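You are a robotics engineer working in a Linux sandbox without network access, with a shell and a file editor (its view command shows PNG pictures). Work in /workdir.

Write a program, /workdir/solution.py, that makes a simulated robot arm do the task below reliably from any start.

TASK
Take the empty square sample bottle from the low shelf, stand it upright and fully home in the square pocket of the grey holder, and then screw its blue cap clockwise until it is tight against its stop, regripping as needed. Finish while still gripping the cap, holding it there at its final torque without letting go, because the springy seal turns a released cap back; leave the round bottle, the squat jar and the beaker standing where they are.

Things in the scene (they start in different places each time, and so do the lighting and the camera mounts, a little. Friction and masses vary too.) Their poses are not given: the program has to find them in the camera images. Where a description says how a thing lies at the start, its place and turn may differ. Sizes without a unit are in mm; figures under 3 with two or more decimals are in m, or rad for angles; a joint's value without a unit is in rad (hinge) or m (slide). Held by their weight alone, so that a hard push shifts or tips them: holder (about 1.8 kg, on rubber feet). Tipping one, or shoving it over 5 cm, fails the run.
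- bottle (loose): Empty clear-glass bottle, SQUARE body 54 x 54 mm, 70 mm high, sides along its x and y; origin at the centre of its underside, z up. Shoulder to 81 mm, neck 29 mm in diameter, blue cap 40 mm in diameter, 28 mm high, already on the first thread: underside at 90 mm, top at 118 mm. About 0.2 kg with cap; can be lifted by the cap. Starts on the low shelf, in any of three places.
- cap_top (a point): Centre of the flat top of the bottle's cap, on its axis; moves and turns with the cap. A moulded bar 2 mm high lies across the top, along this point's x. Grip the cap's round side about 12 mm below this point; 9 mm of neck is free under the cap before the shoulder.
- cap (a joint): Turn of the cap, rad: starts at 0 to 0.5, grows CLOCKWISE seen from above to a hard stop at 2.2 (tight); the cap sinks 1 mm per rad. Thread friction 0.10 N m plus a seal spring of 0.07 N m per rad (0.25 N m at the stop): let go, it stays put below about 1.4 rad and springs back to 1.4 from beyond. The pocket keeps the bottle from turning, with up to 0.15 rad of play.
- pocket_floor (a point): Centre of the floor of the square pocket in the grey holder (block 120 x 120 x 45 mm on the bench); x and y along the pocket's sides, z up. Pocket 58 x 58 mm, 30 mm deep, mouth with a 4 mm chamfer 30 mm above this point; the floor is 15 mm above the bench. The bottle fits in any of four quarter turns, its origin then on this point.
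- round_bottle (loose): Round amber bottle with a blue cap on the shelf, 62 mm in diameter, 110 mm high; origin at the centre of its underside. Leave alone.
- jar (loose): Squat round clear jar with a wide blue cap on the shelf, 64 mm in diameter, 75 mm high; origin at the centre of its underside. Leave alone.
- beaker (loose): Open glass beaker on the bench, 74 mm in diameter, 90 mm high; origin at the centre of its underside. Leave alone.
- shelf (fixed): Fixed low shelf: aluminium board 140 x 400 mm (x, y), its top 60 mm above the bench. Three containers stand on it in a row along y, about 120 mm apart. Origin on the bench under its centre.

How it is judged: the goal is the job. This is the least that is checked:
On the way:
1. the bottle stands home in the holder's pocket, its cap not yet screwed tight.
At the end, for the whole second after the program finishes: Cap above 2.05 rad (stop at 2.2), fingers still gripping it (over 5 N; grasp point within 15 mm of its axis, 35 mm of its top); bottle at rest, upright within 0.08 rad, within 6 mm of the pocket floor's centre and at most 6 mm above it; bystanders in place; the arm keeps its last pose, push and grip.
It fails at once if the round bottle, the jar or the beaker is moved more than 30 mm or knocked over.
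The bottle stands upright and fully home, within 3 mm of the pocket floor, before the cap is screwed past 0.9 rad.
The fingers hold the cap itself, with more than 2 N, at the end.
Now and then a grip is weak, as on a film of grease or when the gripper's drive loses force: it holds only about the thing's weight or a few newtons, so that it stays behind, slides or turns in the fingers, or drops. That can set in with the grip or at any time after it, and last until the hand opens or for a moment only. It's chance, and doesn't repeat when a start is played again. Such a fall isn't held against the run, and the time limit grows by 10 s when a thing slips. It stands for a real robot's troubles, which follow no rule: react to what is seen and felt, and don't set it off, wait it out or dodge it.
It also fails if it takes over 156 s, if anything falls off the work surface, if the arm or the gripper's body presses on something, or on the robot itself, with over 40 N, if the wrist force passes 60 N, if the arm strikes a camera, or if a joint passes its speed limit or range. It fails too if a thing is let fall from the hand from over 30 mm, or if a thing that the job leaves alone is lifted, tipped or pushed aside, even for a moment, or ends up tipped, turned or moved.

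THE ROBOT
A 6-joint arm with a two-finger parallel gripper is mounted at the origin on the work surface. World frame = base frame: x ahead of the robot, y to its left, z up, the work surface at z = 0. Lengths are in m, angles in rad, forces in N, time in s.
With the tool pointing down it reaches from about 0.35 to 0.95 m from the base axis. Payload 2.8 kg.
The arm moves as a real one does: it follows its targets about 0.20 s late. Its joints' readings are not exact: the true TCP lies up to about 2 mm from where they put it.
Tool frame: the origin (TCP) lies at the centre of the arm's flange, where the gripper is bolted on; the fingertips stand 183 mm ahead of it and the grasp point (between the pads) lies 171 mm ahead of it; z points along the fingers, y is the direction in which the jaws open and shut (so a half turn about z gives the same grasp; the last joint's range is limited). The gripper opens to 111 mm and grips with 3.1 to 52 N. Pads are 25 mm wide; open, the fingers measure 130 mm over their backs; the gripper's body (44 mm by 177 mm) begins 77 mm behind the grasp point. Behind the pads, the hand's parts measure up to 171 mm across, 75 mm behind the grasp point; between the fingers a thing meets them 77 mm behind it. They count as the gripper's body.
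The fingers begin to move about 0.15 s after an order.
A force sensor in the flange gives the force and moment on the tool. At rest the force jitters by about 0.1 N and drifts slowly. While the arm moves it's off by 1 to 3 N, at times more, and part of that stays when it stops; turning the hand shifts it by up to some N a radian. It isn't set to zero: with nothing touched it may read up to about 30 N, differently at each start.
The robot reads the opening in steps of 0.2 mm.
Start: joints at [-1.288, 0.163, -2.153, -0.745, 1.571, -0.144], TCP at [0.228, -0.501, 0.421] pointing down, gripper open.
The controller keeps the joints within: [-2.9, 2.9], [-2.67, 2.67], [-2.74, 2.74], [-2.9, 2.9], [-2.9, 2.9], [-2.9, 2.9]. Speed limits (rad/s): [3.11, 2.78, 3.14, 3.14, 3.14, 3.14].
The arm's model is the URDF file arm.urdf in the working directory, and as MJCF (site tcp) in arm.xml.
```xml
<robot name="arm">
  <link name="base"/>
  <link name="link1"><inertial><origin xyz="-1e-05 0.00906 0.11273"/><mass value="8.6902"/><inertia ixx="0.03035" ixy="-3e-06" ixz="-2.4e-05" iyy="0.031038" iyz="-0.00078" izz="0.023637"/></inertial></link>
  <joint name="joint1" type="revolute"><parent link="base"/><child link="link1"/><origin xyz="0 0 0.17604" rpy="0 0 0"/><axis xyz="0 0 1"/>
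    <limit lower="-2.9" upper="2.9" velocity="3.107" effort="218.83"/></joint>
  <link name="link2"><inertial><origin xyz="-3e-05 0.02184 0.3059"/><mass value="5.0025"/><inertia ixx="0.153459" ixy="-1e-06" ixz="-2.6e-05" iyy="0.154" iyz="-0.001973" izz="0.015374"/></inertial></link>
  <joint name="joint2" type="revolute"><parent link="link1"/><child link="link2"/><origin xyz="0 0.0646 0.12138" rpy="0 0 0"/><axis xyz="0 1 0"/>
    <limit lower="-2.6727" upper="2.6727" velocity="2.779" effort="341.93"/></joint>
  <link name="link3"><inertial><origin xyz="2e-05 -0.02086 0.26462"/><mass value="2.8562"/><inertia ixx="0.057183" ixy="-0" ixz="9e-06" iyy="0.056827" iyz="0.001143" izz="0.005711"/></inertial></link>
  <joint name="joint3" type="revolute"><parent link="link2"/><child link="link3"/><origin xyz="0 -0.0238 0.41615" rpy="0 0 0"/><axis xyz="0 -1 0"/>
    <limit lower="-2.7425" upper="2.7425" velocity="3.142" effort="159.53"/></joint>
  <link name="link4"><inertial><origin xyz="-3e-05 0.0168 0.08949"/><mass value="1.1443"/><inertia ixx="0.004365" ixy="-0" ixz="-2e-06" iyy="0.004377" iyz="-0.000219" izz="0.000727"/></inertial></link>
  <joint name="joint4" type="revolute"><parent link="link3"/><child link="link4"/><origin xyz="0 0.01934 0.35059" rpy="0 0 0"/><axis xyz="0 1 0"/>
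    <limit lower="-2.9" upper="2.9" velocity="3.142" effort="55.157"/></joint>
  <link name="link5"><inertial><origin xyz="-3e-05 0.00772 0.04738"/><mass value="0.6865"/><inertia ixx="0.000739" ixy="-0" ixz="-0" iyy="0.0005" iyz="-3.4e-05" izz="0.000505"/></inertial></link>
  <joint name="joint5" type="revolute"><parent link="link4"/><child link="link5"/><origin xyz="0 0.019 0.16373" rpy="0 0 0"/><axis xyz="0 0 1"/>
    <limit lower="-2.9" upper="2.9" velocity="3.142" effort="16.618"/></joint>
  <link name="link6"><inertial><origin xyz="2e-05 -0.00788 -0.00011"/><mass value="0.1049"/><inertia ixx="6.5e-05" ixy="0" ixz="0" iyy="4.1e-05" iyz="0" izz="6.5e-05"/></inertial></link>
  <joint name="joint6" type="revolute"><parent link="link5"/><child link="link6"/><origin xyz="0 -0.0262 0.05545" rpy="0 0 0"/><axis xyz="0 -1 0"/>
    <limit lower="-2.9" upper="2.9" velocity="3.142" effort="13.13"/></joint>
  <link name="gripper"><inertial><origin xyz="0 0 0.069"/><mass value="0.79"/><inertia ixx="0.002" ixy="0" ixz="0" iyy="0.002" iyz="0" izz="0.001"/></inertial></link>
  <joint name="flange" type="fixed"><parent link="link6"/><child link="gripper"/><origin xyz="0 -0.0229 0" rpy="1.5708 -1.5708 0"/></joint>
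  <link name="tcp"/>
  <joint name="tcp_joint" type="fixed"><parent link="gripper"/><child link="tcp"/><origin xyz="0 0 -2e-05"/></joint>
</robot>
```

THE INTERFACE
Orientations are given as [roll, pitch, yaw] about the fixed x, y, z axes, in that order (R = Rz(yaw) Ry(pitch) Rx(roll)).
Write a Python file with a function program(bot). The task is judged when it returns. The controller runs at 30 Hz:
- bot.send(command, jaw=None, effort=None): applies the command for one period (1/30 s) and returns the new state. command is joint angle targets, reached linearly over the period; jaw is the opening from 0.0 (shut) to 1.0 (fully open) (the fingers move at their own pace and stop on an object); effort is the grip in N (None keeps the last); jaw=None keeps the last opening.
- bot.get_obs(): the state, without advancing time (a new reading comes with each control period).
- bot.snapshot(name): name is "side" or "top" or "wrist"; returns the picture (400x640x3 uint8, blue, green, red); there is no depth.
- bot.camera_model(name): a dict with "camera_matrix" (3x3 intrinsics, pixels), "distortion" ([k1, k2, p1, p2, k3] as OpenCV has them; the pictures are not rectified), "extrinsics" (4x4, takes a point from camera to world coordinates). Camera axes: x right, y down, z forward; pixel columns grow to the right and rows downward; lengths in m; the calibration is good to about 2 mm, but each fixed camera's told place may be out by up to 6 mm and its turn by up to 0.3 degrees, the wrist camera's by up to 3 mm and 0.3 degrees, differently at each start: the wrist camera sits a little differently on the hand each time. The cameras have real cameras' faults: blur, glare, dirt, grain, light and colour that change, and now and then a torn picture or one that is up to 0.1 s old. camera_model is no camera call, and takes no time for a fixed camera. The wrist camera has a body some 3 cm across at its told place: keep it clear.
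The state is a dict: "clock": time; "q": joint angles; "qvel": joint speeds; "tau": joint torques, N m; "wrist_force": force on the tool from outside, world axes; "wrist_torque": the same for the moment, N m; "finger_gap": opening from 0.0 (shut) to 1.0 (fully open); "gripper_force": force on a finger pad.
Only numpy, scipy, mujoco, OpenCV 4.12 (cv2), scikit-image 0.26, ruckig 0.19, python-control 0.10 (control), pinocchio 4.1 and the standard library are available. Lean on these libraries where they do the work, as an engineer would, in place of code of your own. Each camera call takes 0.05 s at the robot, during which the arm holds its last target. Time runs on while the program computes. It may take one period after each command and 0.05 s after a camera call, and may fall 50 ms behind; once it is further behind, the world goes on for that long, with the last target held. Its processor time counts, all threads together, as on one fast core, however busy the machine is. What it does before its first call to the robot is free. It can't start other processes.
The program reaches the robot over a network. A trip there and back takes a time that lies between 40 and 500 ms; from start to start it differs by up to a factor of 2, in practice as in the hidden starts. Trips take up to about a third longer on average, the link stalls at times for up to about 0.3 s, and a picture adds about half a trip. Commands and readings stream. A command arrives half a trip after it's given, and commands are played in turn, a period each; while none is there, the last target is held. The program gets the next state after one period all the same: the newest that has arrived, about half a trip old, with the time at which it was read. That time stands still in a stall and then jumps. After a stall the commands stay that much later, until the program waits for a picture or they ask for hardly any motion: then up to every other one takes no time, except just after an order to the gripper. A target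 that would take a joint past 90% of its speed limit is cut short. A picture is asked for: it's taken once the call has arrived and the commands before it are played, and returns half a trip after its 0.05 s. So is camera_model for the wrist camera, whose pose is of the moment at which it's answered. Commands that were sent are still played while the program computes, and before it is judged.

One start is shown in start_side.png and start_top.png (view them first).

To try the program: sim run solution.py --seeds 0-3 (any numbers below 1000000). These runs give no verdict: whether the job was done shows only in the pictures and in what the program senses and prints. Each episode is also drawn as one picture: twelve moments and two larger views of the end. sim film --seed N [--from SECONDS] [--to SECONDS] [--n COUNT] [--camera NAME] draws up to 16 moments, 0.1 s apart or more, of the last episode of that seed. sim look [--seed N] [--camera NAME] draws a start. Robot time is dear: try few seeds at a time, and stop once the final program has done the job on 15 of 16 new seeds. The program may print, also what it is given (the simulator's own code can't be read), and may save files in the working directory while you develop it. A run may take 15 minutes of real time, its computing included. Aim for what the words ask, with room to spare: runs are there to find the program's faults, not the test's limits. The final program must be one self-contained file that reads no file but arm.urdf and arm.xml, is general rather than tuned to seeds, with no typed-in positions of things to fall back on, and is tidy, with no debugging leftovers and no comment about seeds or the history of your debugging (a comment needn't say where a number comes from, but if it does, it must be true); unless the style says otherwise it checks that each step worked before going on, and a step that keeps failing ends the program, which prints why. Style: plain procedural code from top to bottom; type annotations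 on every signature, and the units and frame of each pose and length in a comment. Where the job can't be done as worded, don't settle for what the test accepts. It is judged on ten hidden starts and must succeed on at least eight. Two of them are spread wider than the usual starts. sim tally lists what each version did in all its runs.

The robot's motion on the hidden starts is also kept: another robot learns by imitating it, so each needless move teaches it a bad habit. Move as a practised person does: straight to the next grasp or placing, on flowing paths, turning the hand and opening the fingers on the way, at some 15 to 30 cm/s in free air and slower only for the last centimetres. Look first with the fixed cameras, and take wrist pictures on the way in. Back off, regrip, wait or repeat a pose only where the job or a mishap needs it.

View /workdir/start_side.png

View /workdir/start_top.png

```bash
cd /workdir; ls -la; cat arm.xml; sim --help; sim run --help; sim look --help; sim film --help; nproc; python3 -V
```

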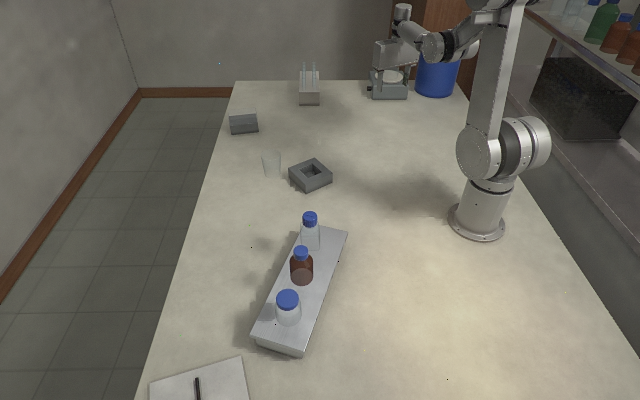

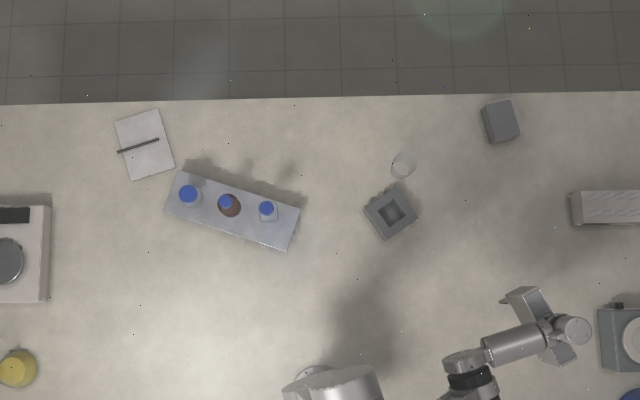

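```text
total 580
drwxr-xr-x  3 agent agent   4096 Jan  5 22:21 .
drwxr-xr-x 23 root  root    4096 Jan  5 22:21 ..
-rw-r--r--  1 agent agent   3051 Jan  1  1970 arm.urdf
-rw-r--r--  1 agent agent   2085 Jan  1  1970 arm.xml
drwxr-xr-x  2 agent agent   4096 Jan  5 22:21 pics
-rw-r--r--  1 agent agent 318778 Jan  1  1970 start_side.png
-rw-r--r--  1 agent agent 252015 Jan  1  1970 start_top.png
<mujoco model="arm">
  <compiler angle="radian" eulerseq="XYZ"/>
  <worldbody>
    <body name="link1" pos="0 0 0.17604" euler="0 0 0">
      <joint name="joint1" axis="0 0 1" range="-2.9 2.9" armature="6.95"/>
      <inertial pos="-1e-05 0.00906 0.11273" mass="8.6902" fullinertia="0.03035 0.031038 0.023637 -3e-06 -2.4e-05 -0.00078"/>
      <body name="link2" pos="0 0.0646 0.12138" euler="0 0 0">
        <joint name="joint2" axis="0 1 0" range="-2.6727 2.6727" armature="19"/>
        <inertial pos="-3e-05 0.02184 0.3059" mass="5.0025" fullinertia="0.153459 0.154 0.015374 -1e-06 -2.6e-05 -0.001973"/>
        <body name="link3" pos="0 -0.0238 0.41615" euler="0 0 0">
          <joint name="joint3" axis="0 -1 0" range="-2.7425 2.7425" armature="2.46"/>
          <inertial pos="2e-05 -0.02086 0.26462" mass="2.8562" fullinertia="0.057183 0.056827 0.005711 -0 9e-06 0.001143"/>
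          <body name="link4" pos="0 0.01934 0.35059" euler="0 0 0">
            <joint name="joint4" axis="0 1 0" range="-2.9 2.9" armature="0.411"/>
            <inertial pos="-3e-05 0.0168 0.08949" mass="1.1443" fullinertia="0.004365 0.004377 0.000727 -0 -2e-06 -0.000219"/>
            <body name="link5" pos="0 0.019 0.16373" euler="0 0 0">
              <joint name="joint5" axis="0 0 1" range="-2.9 2.9" armature="0.114"/>
              <inertial pos="-3e-05 0.00772 0.04738" mass="0.6865" fullinertia="0.000739 0.0005 0.000505 -0 -0 -3.4e-05"/>
              <body name="link6" pos="0 -0.0262 0.05545" euler="0 0 0">
                <joint name="joint6" axis="0 -1 0" range="-2.9 2.9" armature="0.0932"/>
                <inertial pos="2e-05 -0.00788 -0.00011" mass="0.1049" fullinertia="6.5e-05 4.1e-05 6.5e-05 0 0 0"/>
                <body name="gripper" pos="0 -0.0229 0" euler="1.5708 -1.5708 0">
                  <inertial pos="0 0 0.069" mass="0.79" diaginertia="0.002 0.002 0.001"/>
                  <site name="tcp" pos="0 0 -2e-05"/>
                </body>
              </body>
            </body>
          </body>
        </body>
      </body>
    </body>
  </worldbody>
</mujoco>usage: sim [-h] {run,look,film,tally} ...

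positional arguments:
  {run,look,film,tally}

options:
  -h, --help            show this help message and exit
usage: sim run [-h] [--seeds SEEDS] [--film] program

positional arguments:
  program

options:
  -h, --help     show this help message and exit
  --seeds SEEDS
  --film
usage: sim look [-h] [--seed SEED] [--camera CAMERA]

options:
  -h, --help       show this help message and exit
  --seed SEED
  --camera CAMERA
usage: sim film [-h] [--seed SEED] [--from START] [--to STOP] [--n N]
                [--camera CAMERA]

options:
  -h, --help       show this help message and exit
  --seed SEED
  --from START
  --to STOP
  --n N
  --camera CAMERA
4
Python 3.13.15
```

```bash
cd /workdir; time sim look --seed 1; sim look --seed 1 --camera wrist; sim look --seed 2 --camera top; ls pics; sim tally
```

```text
picture: /workdir/pics/look_1.png
picture: /workdir/pics/look_2.png
picture: /workdir/pics/look_3.png
look_1.png
look_2.png
look_3.png
no runs yet

real	0m2.442s
user	0m0.027s
sys	0m0.004s
```

```bash
cd /workdir; python3 -c "
import cv2
for i in (1,2,3): print(cv2.imread(f'pics/look_{i}.png').shape)"
```

View /workdir/pics/look_1.png

View /workdir/pics/look_2.png

```text
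(400, 640, 3)
(400, 640, 3)
(400, 640, 3)
```

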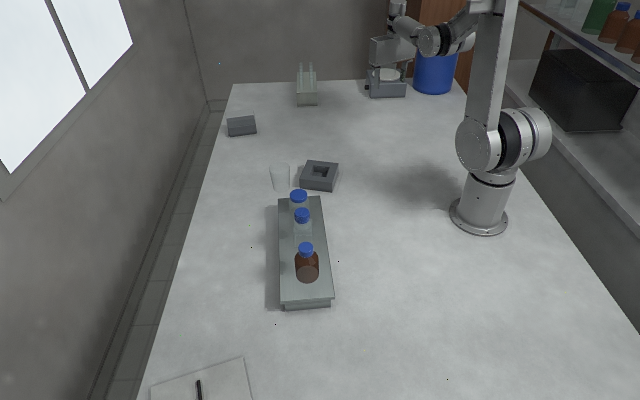

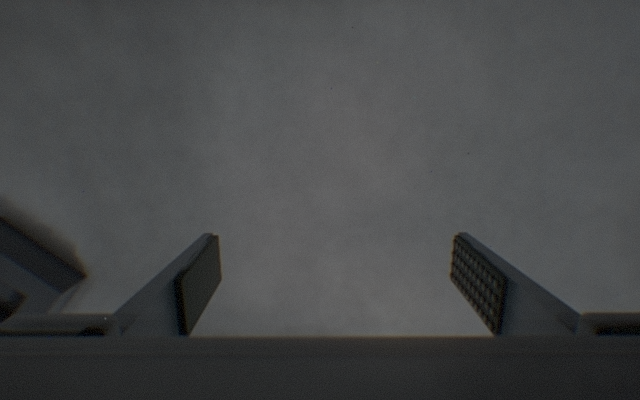

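```bash
cd /workdir; mkdir -p looks data dev; cat > dev/probe.py <<'E'
import numpy as np, pickle, time, os
def program(bot):
    np.set_printoptions(precision=4,suppress=True)
    d={}
    s=bot.get_obs(); print(s)
    for n in ('top','side','wrist'):
        m=bot.camera_model(n); im=bot.snapshot(n); d[n]=(m,im); print(n,m,bot.get_obs()['clock'])
    d['q']=s['q']
    pickle.dump(d,open(f'/workdir/data/probe_{time.time_ns()}.pkl','wb'))
E
sim run dev/probe.py --seeds 0-1; ls data
for s in $(seq 0 39); do for c in top side; do p=$(sim look --seed $s --camera $c | awk '{print $2}'); mv $p looks/${c}_$s.png; done; done
python3 -c "
import cv2,numpy as np
for c in ('top','side'):
  ims=[cv2.imread(f'looks/{c}_{s}.png') for s in range(20)]
  ims=[i[80:330,110:510] if c=='top' else i[120:370,110:510] for i in ims]
  cv2.imwrite(f'pics/m_{c}.png',np.vstack([np.hstack(ims[i*4:i*4+4]) for i in range(5)]))"
```

View /workdir/pics/m_top.png

View /workdir/pics/m_side.png

```text
seed 0: ran (3.27 s)
  peaks (forces smoothed over 0.04 s; joint_speed as a share of its limit): {'wrist_N': 0.01, 'joint_speed': 0.0}
  printed:
    {'clock': 0.0, 'q': array([-1.2884,  0.1631, -2.1538, -0.7445,  1.5708, -0.1444]), 'qvel': array([ 0.0004, -0.0002, -0.0009,  0.0006, -0.0007,  0.0002]), 'tau': array([  0.0046, -22.9023,  16.581 ,  -4.3715,   0.    ,   0.0027]), 'wrist_force': array([  3.5927,   6.6828, -11.1795]), 'wrist_torque': array([ 0.211 , -0.0166,  0.0592]), 'gripper_force': 0.0, 'finger_gap': 1.0000991348233597}
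    top {'camera_matrix': array([[471.7,   0. , 305.7],
           [  0. , 471.7, 223.4],
           [  0. ,   0. ,   1. ]]), 'distortion': array([-0.0166,  0.    ,  0.    ,  0.    ,  0.    ]), 'extrinsics': array([[-0.0073, -0.9904,  0.1384,  0.3345],
           [-1.    ,  0.0071, -0.0023,  0.019 ],
           [ 0.0013, -0.1384, -0.9904,  1.4594],
           [ 0.    ,  0.    ,  0.    ,  1.    ]])} 0.3667
    side {'camera_matrix': array([[384.4833,   0.    , 319.5   ],
           [  0.    , 384.4833, 199.5   ],
           [  0.    ,   0.    ,   1.    ]]), 'distortion': array([-0.,  0.,  0.,  0.,  0.]), 'extrinsics': array([[-0.9998, -0.0073, -0.0163,  0.5409],
           [ 0.0077,  0.6513, -0.7588,  0.8843],
           [ 0.0161, -0.7588, -0.6511,  0.8665],
           [ 0.    ,  0.    ,  0.    ,  1.    ]])} 0.9083
    wrist {'camera_matrix': array([[360.3333,   0.    , 320.3333],
           [  0.    , 360.1667, 199.8333],
           [  0.    ,   0.    ,   1.    ]]), 'distortion': array([-0.028 ,  0.0185,  0.    ,  0.    ,  0.    ]), 'extrinsics': array([[-0.9109, -0.4007, -0.0988,  0.2632],
           [-0.4127,  0.8841,  0.2192, -0.5566],
           [-0.0005,  0.2404, -0.9707,  0.4008],
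           [ 0.    ,  0.    ,  0.    ,  1.    ]])} 1.775
seed 1: ran (3.75 s)
  peaks (forces smoothed over 0.04 s; joint_speed as a share of its limit): {'wrist_N': 0.01, 'joint_speed': 0.0}
  printed:
    {'clock': 0.0, 'q': array([-1.2884,  0.1631, -2.1538, -0.7445,  1.5708, -0.1444]), 'qvel': array([-0.0002,  0.0002, -0.0008,  0.001 ,  0.0009,  0.0009]), 'tau': array([  0.0061, -22.9111,  16.5843,  -4.3705,   0.0075,   0.0063]), 'wrist_force': array([ 0.9338, -6.5294, -2.8871]), 'wrist_torque': array([0.0273, 0.0109, 0.0045]), 'gripper_force': 0.0, 'finger_gap': 1.0000991348233597}
    top {'camera_matrix': array([[471.7,   0. , 305.7],
           [  0. , 471.7, 223.4],
           [  0. ,   0. ,   1. ]]), 'distortion': array([-0.0166,  0.    ,  0.    ,  0.    ,  0.    ]), 'extrinsics': array([[-0.02  , -0.9891,  0.1458,  0.317 ],
           [-0.9998,  0.0204,  0.0014,  0.0295],
           [-0.0044, -0.1457, -0.9893,  1.4805],
           [ 0.    ,  0.    ,  0.    ,  1.    ]])} 0.4417
    side {'camera_matrix': array([[384.4833,   0.    , 319.5   ],
           [  0.    , 384.4833, 199.5   ],
           [  0.    ,   0.    ,   1.    ]]), 'distortion': array([-0.,  0.,  0.,  0.,  0.]), 'extrinsics': array([[-0.9991,  0.0387, -0.0193,  0.5404],
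           [ 0.04  ,  0.6557, -0.754 ,  0.8987],
           [-0.0166, -0.754 , -0.6566,  0.8809],
           [ 0.    ,  0.    ,  0.    ,  1.    ]])} 1.1167
    wrist {'camera_matrix': array([[360.3333,   0.    , 320.3333],
           [  0.    , 360.1667, 199.8333],
           [  0.    ,   0.    ,   1.    ]]), 'distortion': array([-0.028 ,  0.0185,  0.    ,  0.    ,  0.    ]), 'extrinsics': array([[-0.9109, -0.4007, -0.0988,  0.2632],
           [-0.4127,  0.8841,  0.2192, -0.5566],
           [-0.0005,  0.2404, -0.9707,  0.4008],
           [ 0.    ,  0.    ,  0.    ,  1.    ]])} 2.2333
2 run
probe_1799187778797075030.pkl
probe_1799187779420075535.pkl
```

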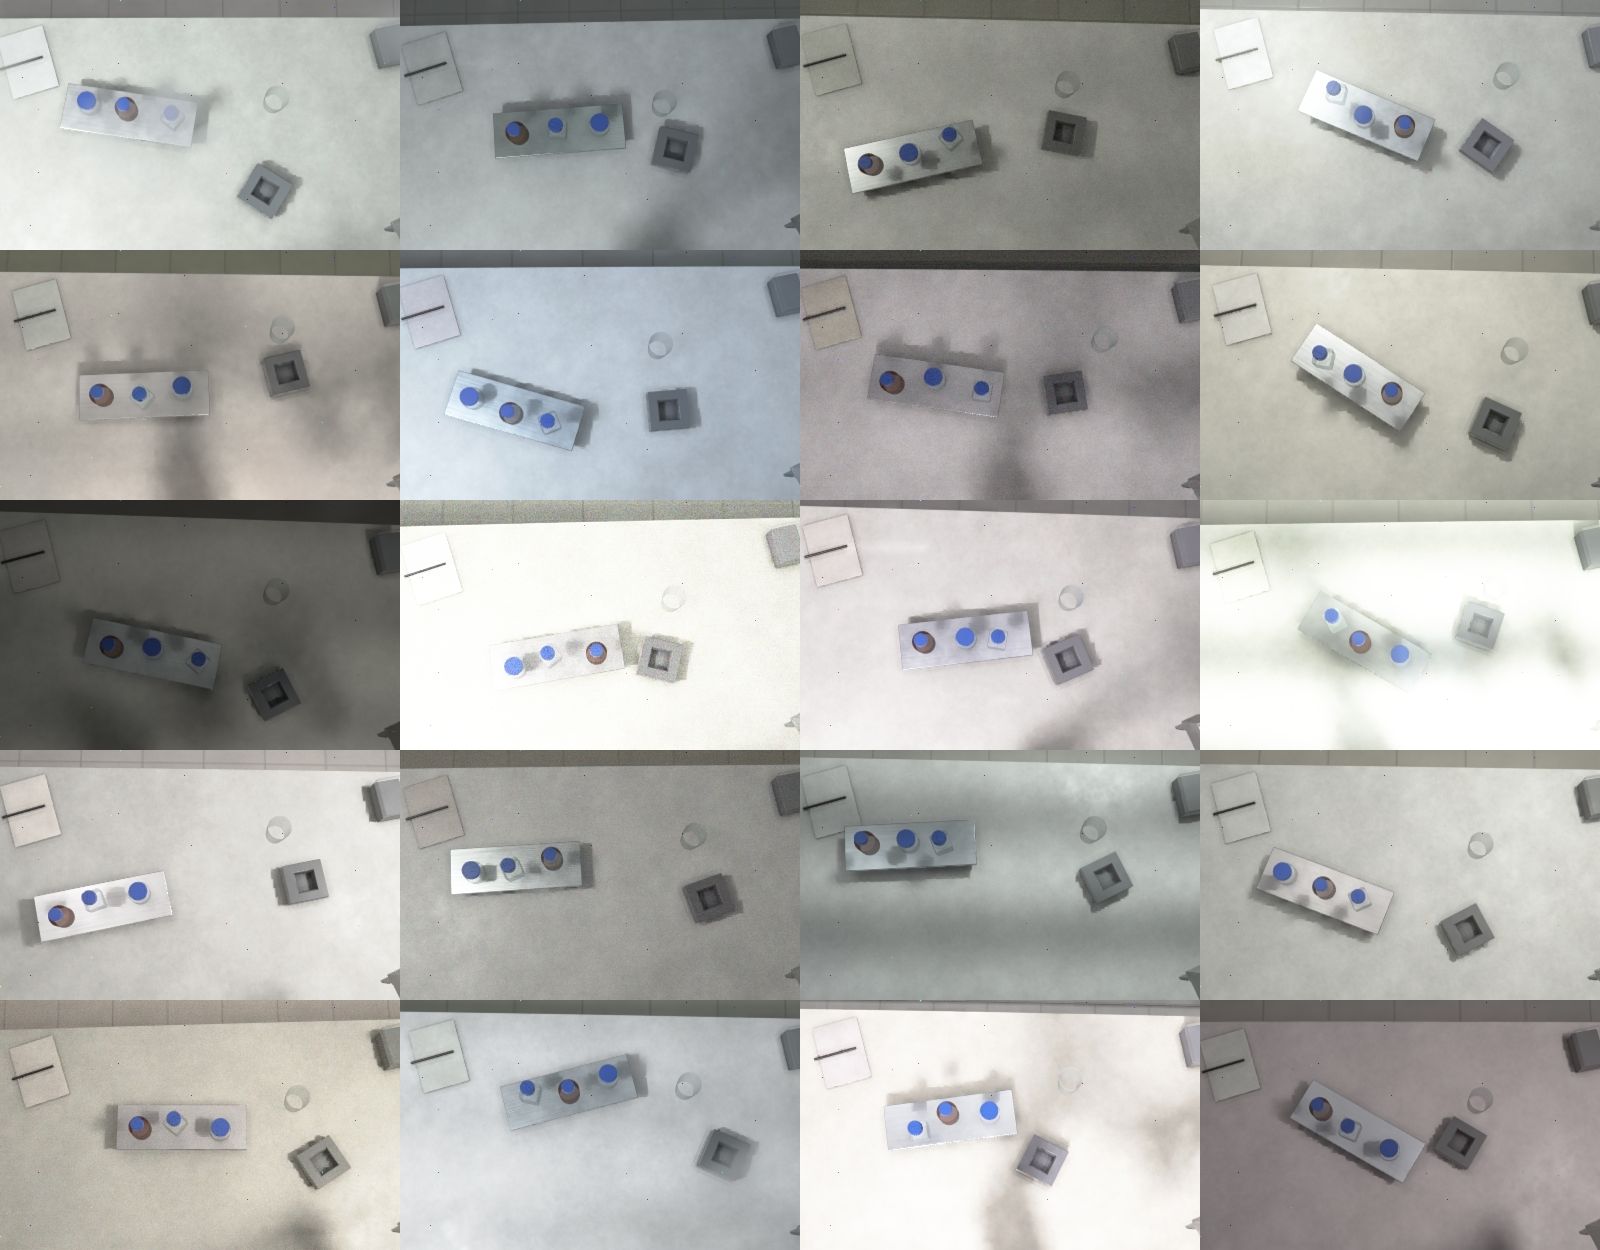

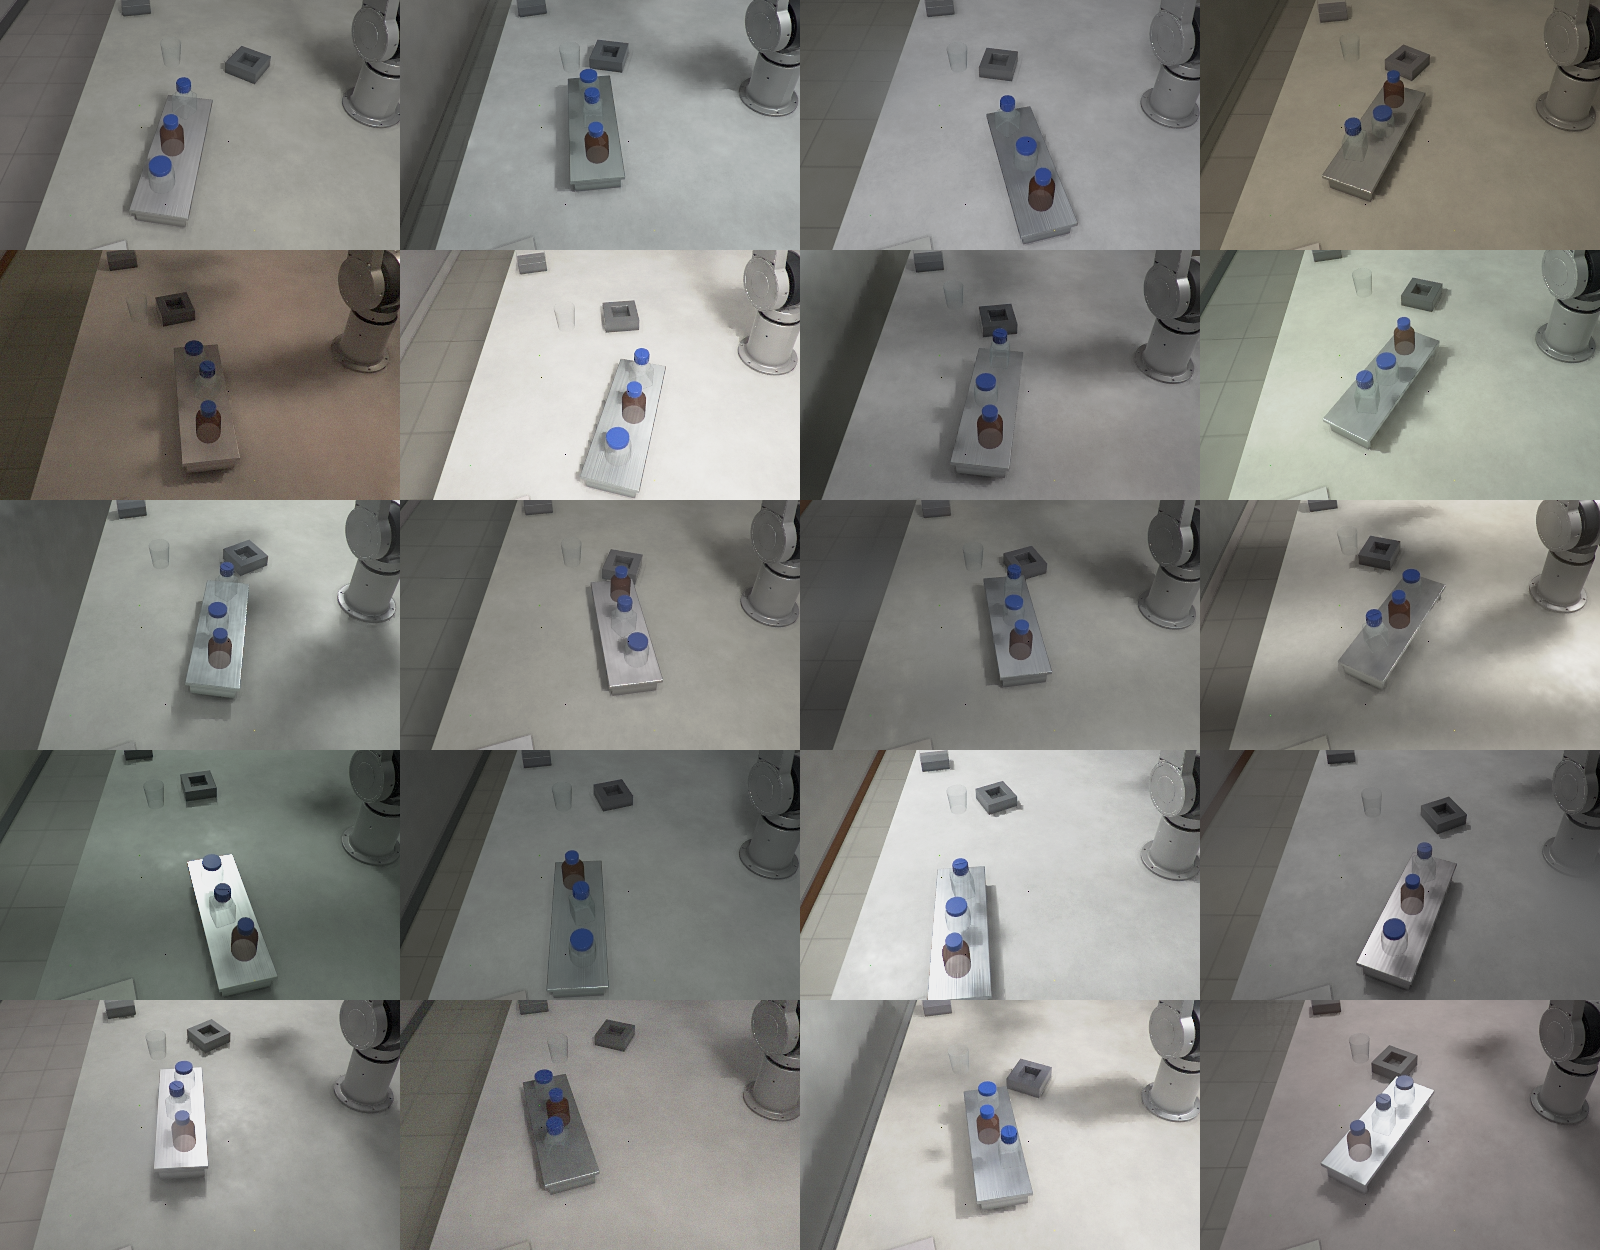

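```bash
cd /workdir; for s in $(seq 0 39); do for c in wrist; do p=$(sim look --seed $s --camera $c | awk '{print $2}'); mv $p looks/${c}_$s.png; done; done
python3 -c "
import cv2,numpy as np,pickle,glob,mujoco
ims=[cv2.resize(cv2.imread(f'looks/wrist_{s}.png'),(400,250),interpolation=cv2.INTER_AREA) for s in range(20)]
cv2.imwrite(f'pics/m_w.png',np.vstack([np.hstack(ims[i*4:i*4+4]) for i in range(5)]))
ims=[cv2.imread(f'looks/top_{s}.png')[80:330,110:510] for s in range(20,40)]
cv2.imwrite(f'pics/m_top.png',np.vstack([np.hstack(ims[i*4:i*4+4]) for i in range(5)]))
m=mujoco.MjModel.from_xml_path('arm.xml');d=mujoco.MjData(m)
import pinocchio as pin
pm=pin.buildModelFromUrdf('arm.urdf');pd=pm.createData()
np.set_printoptions(precision=5,suppress=True)
for f in sorted(glob.glob('data/probe*')):
  D=pickle.load(open(f,'rb'));d.qpos[:]=D['q'];mujoco.mj_kinematics(m,d)
  T=np.eye(4);T[:3,:3]=d.site_xmat[0].reshape(3,3);T[:3,3]=d.site_xpos[0];print(T);print(np.linalg.inv(T)@D['wrist'][0]['extrinsics'])
  pin.framesForwardKinematics(pm,pd,D['q']);print(pd.oMf[pm.getFrameId('tcp')].homogeneous)
"
```

View /workdir/pics/m_w.png

View /workdir/pics/m_top.png

```text
[[ 0.41395 -0.9103  -0.00045  0.22763]
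 [-0.9103  -0.41395  0.00156 -0.50051]
 [-0.0016  -0.00024 -1.       0.42064]
 [ 0.       0.       0.       1.     ]]
[[-0.00135 -0.97105 -0.23886  0.0658 ]
 [ 1.      -0.00125 -0.0006  -0.00916]
 [ 0.00029 -0.23886  0.97105  0.01969]
 [ 0.       0.       0.       1.     ]]
[[ 0.41395 -0.9103  -0.00045  0.22763]
 [-0.9103  -0.41395  0.00156 -0.50051]
 [-0.0016  -0.00024 -1.       0.42064]
 [ 0.       0.       0.       1.     ]]
[[ 0.41395 -0.9103  -0.00045  0.22763]
 [-0.9103  -0.41395  0.00156 -0.50051]
 [-0.0016  -0.00024 -1.       0.42064]
 [ 0.       0.       0.       1.     ]]
[[-0.00136 -0.97105 -0.23886  0.0658 ]
 [ 1.      -0.00125 -0.0006  -0.00917]
 [ 0.00029 -0.23886  0.97105  0.01969]
 [ 0.       0.       0.       1.     ]]
[[ 0.41395 -0.9103  -0.00045  0.22763]
 [-0.9103  -0.41395  0.00156 -0.50051]
 [-0.0016  -0.00024 -1.       0.42064]
 [ 0.       0.       0.       1.     ]]
```

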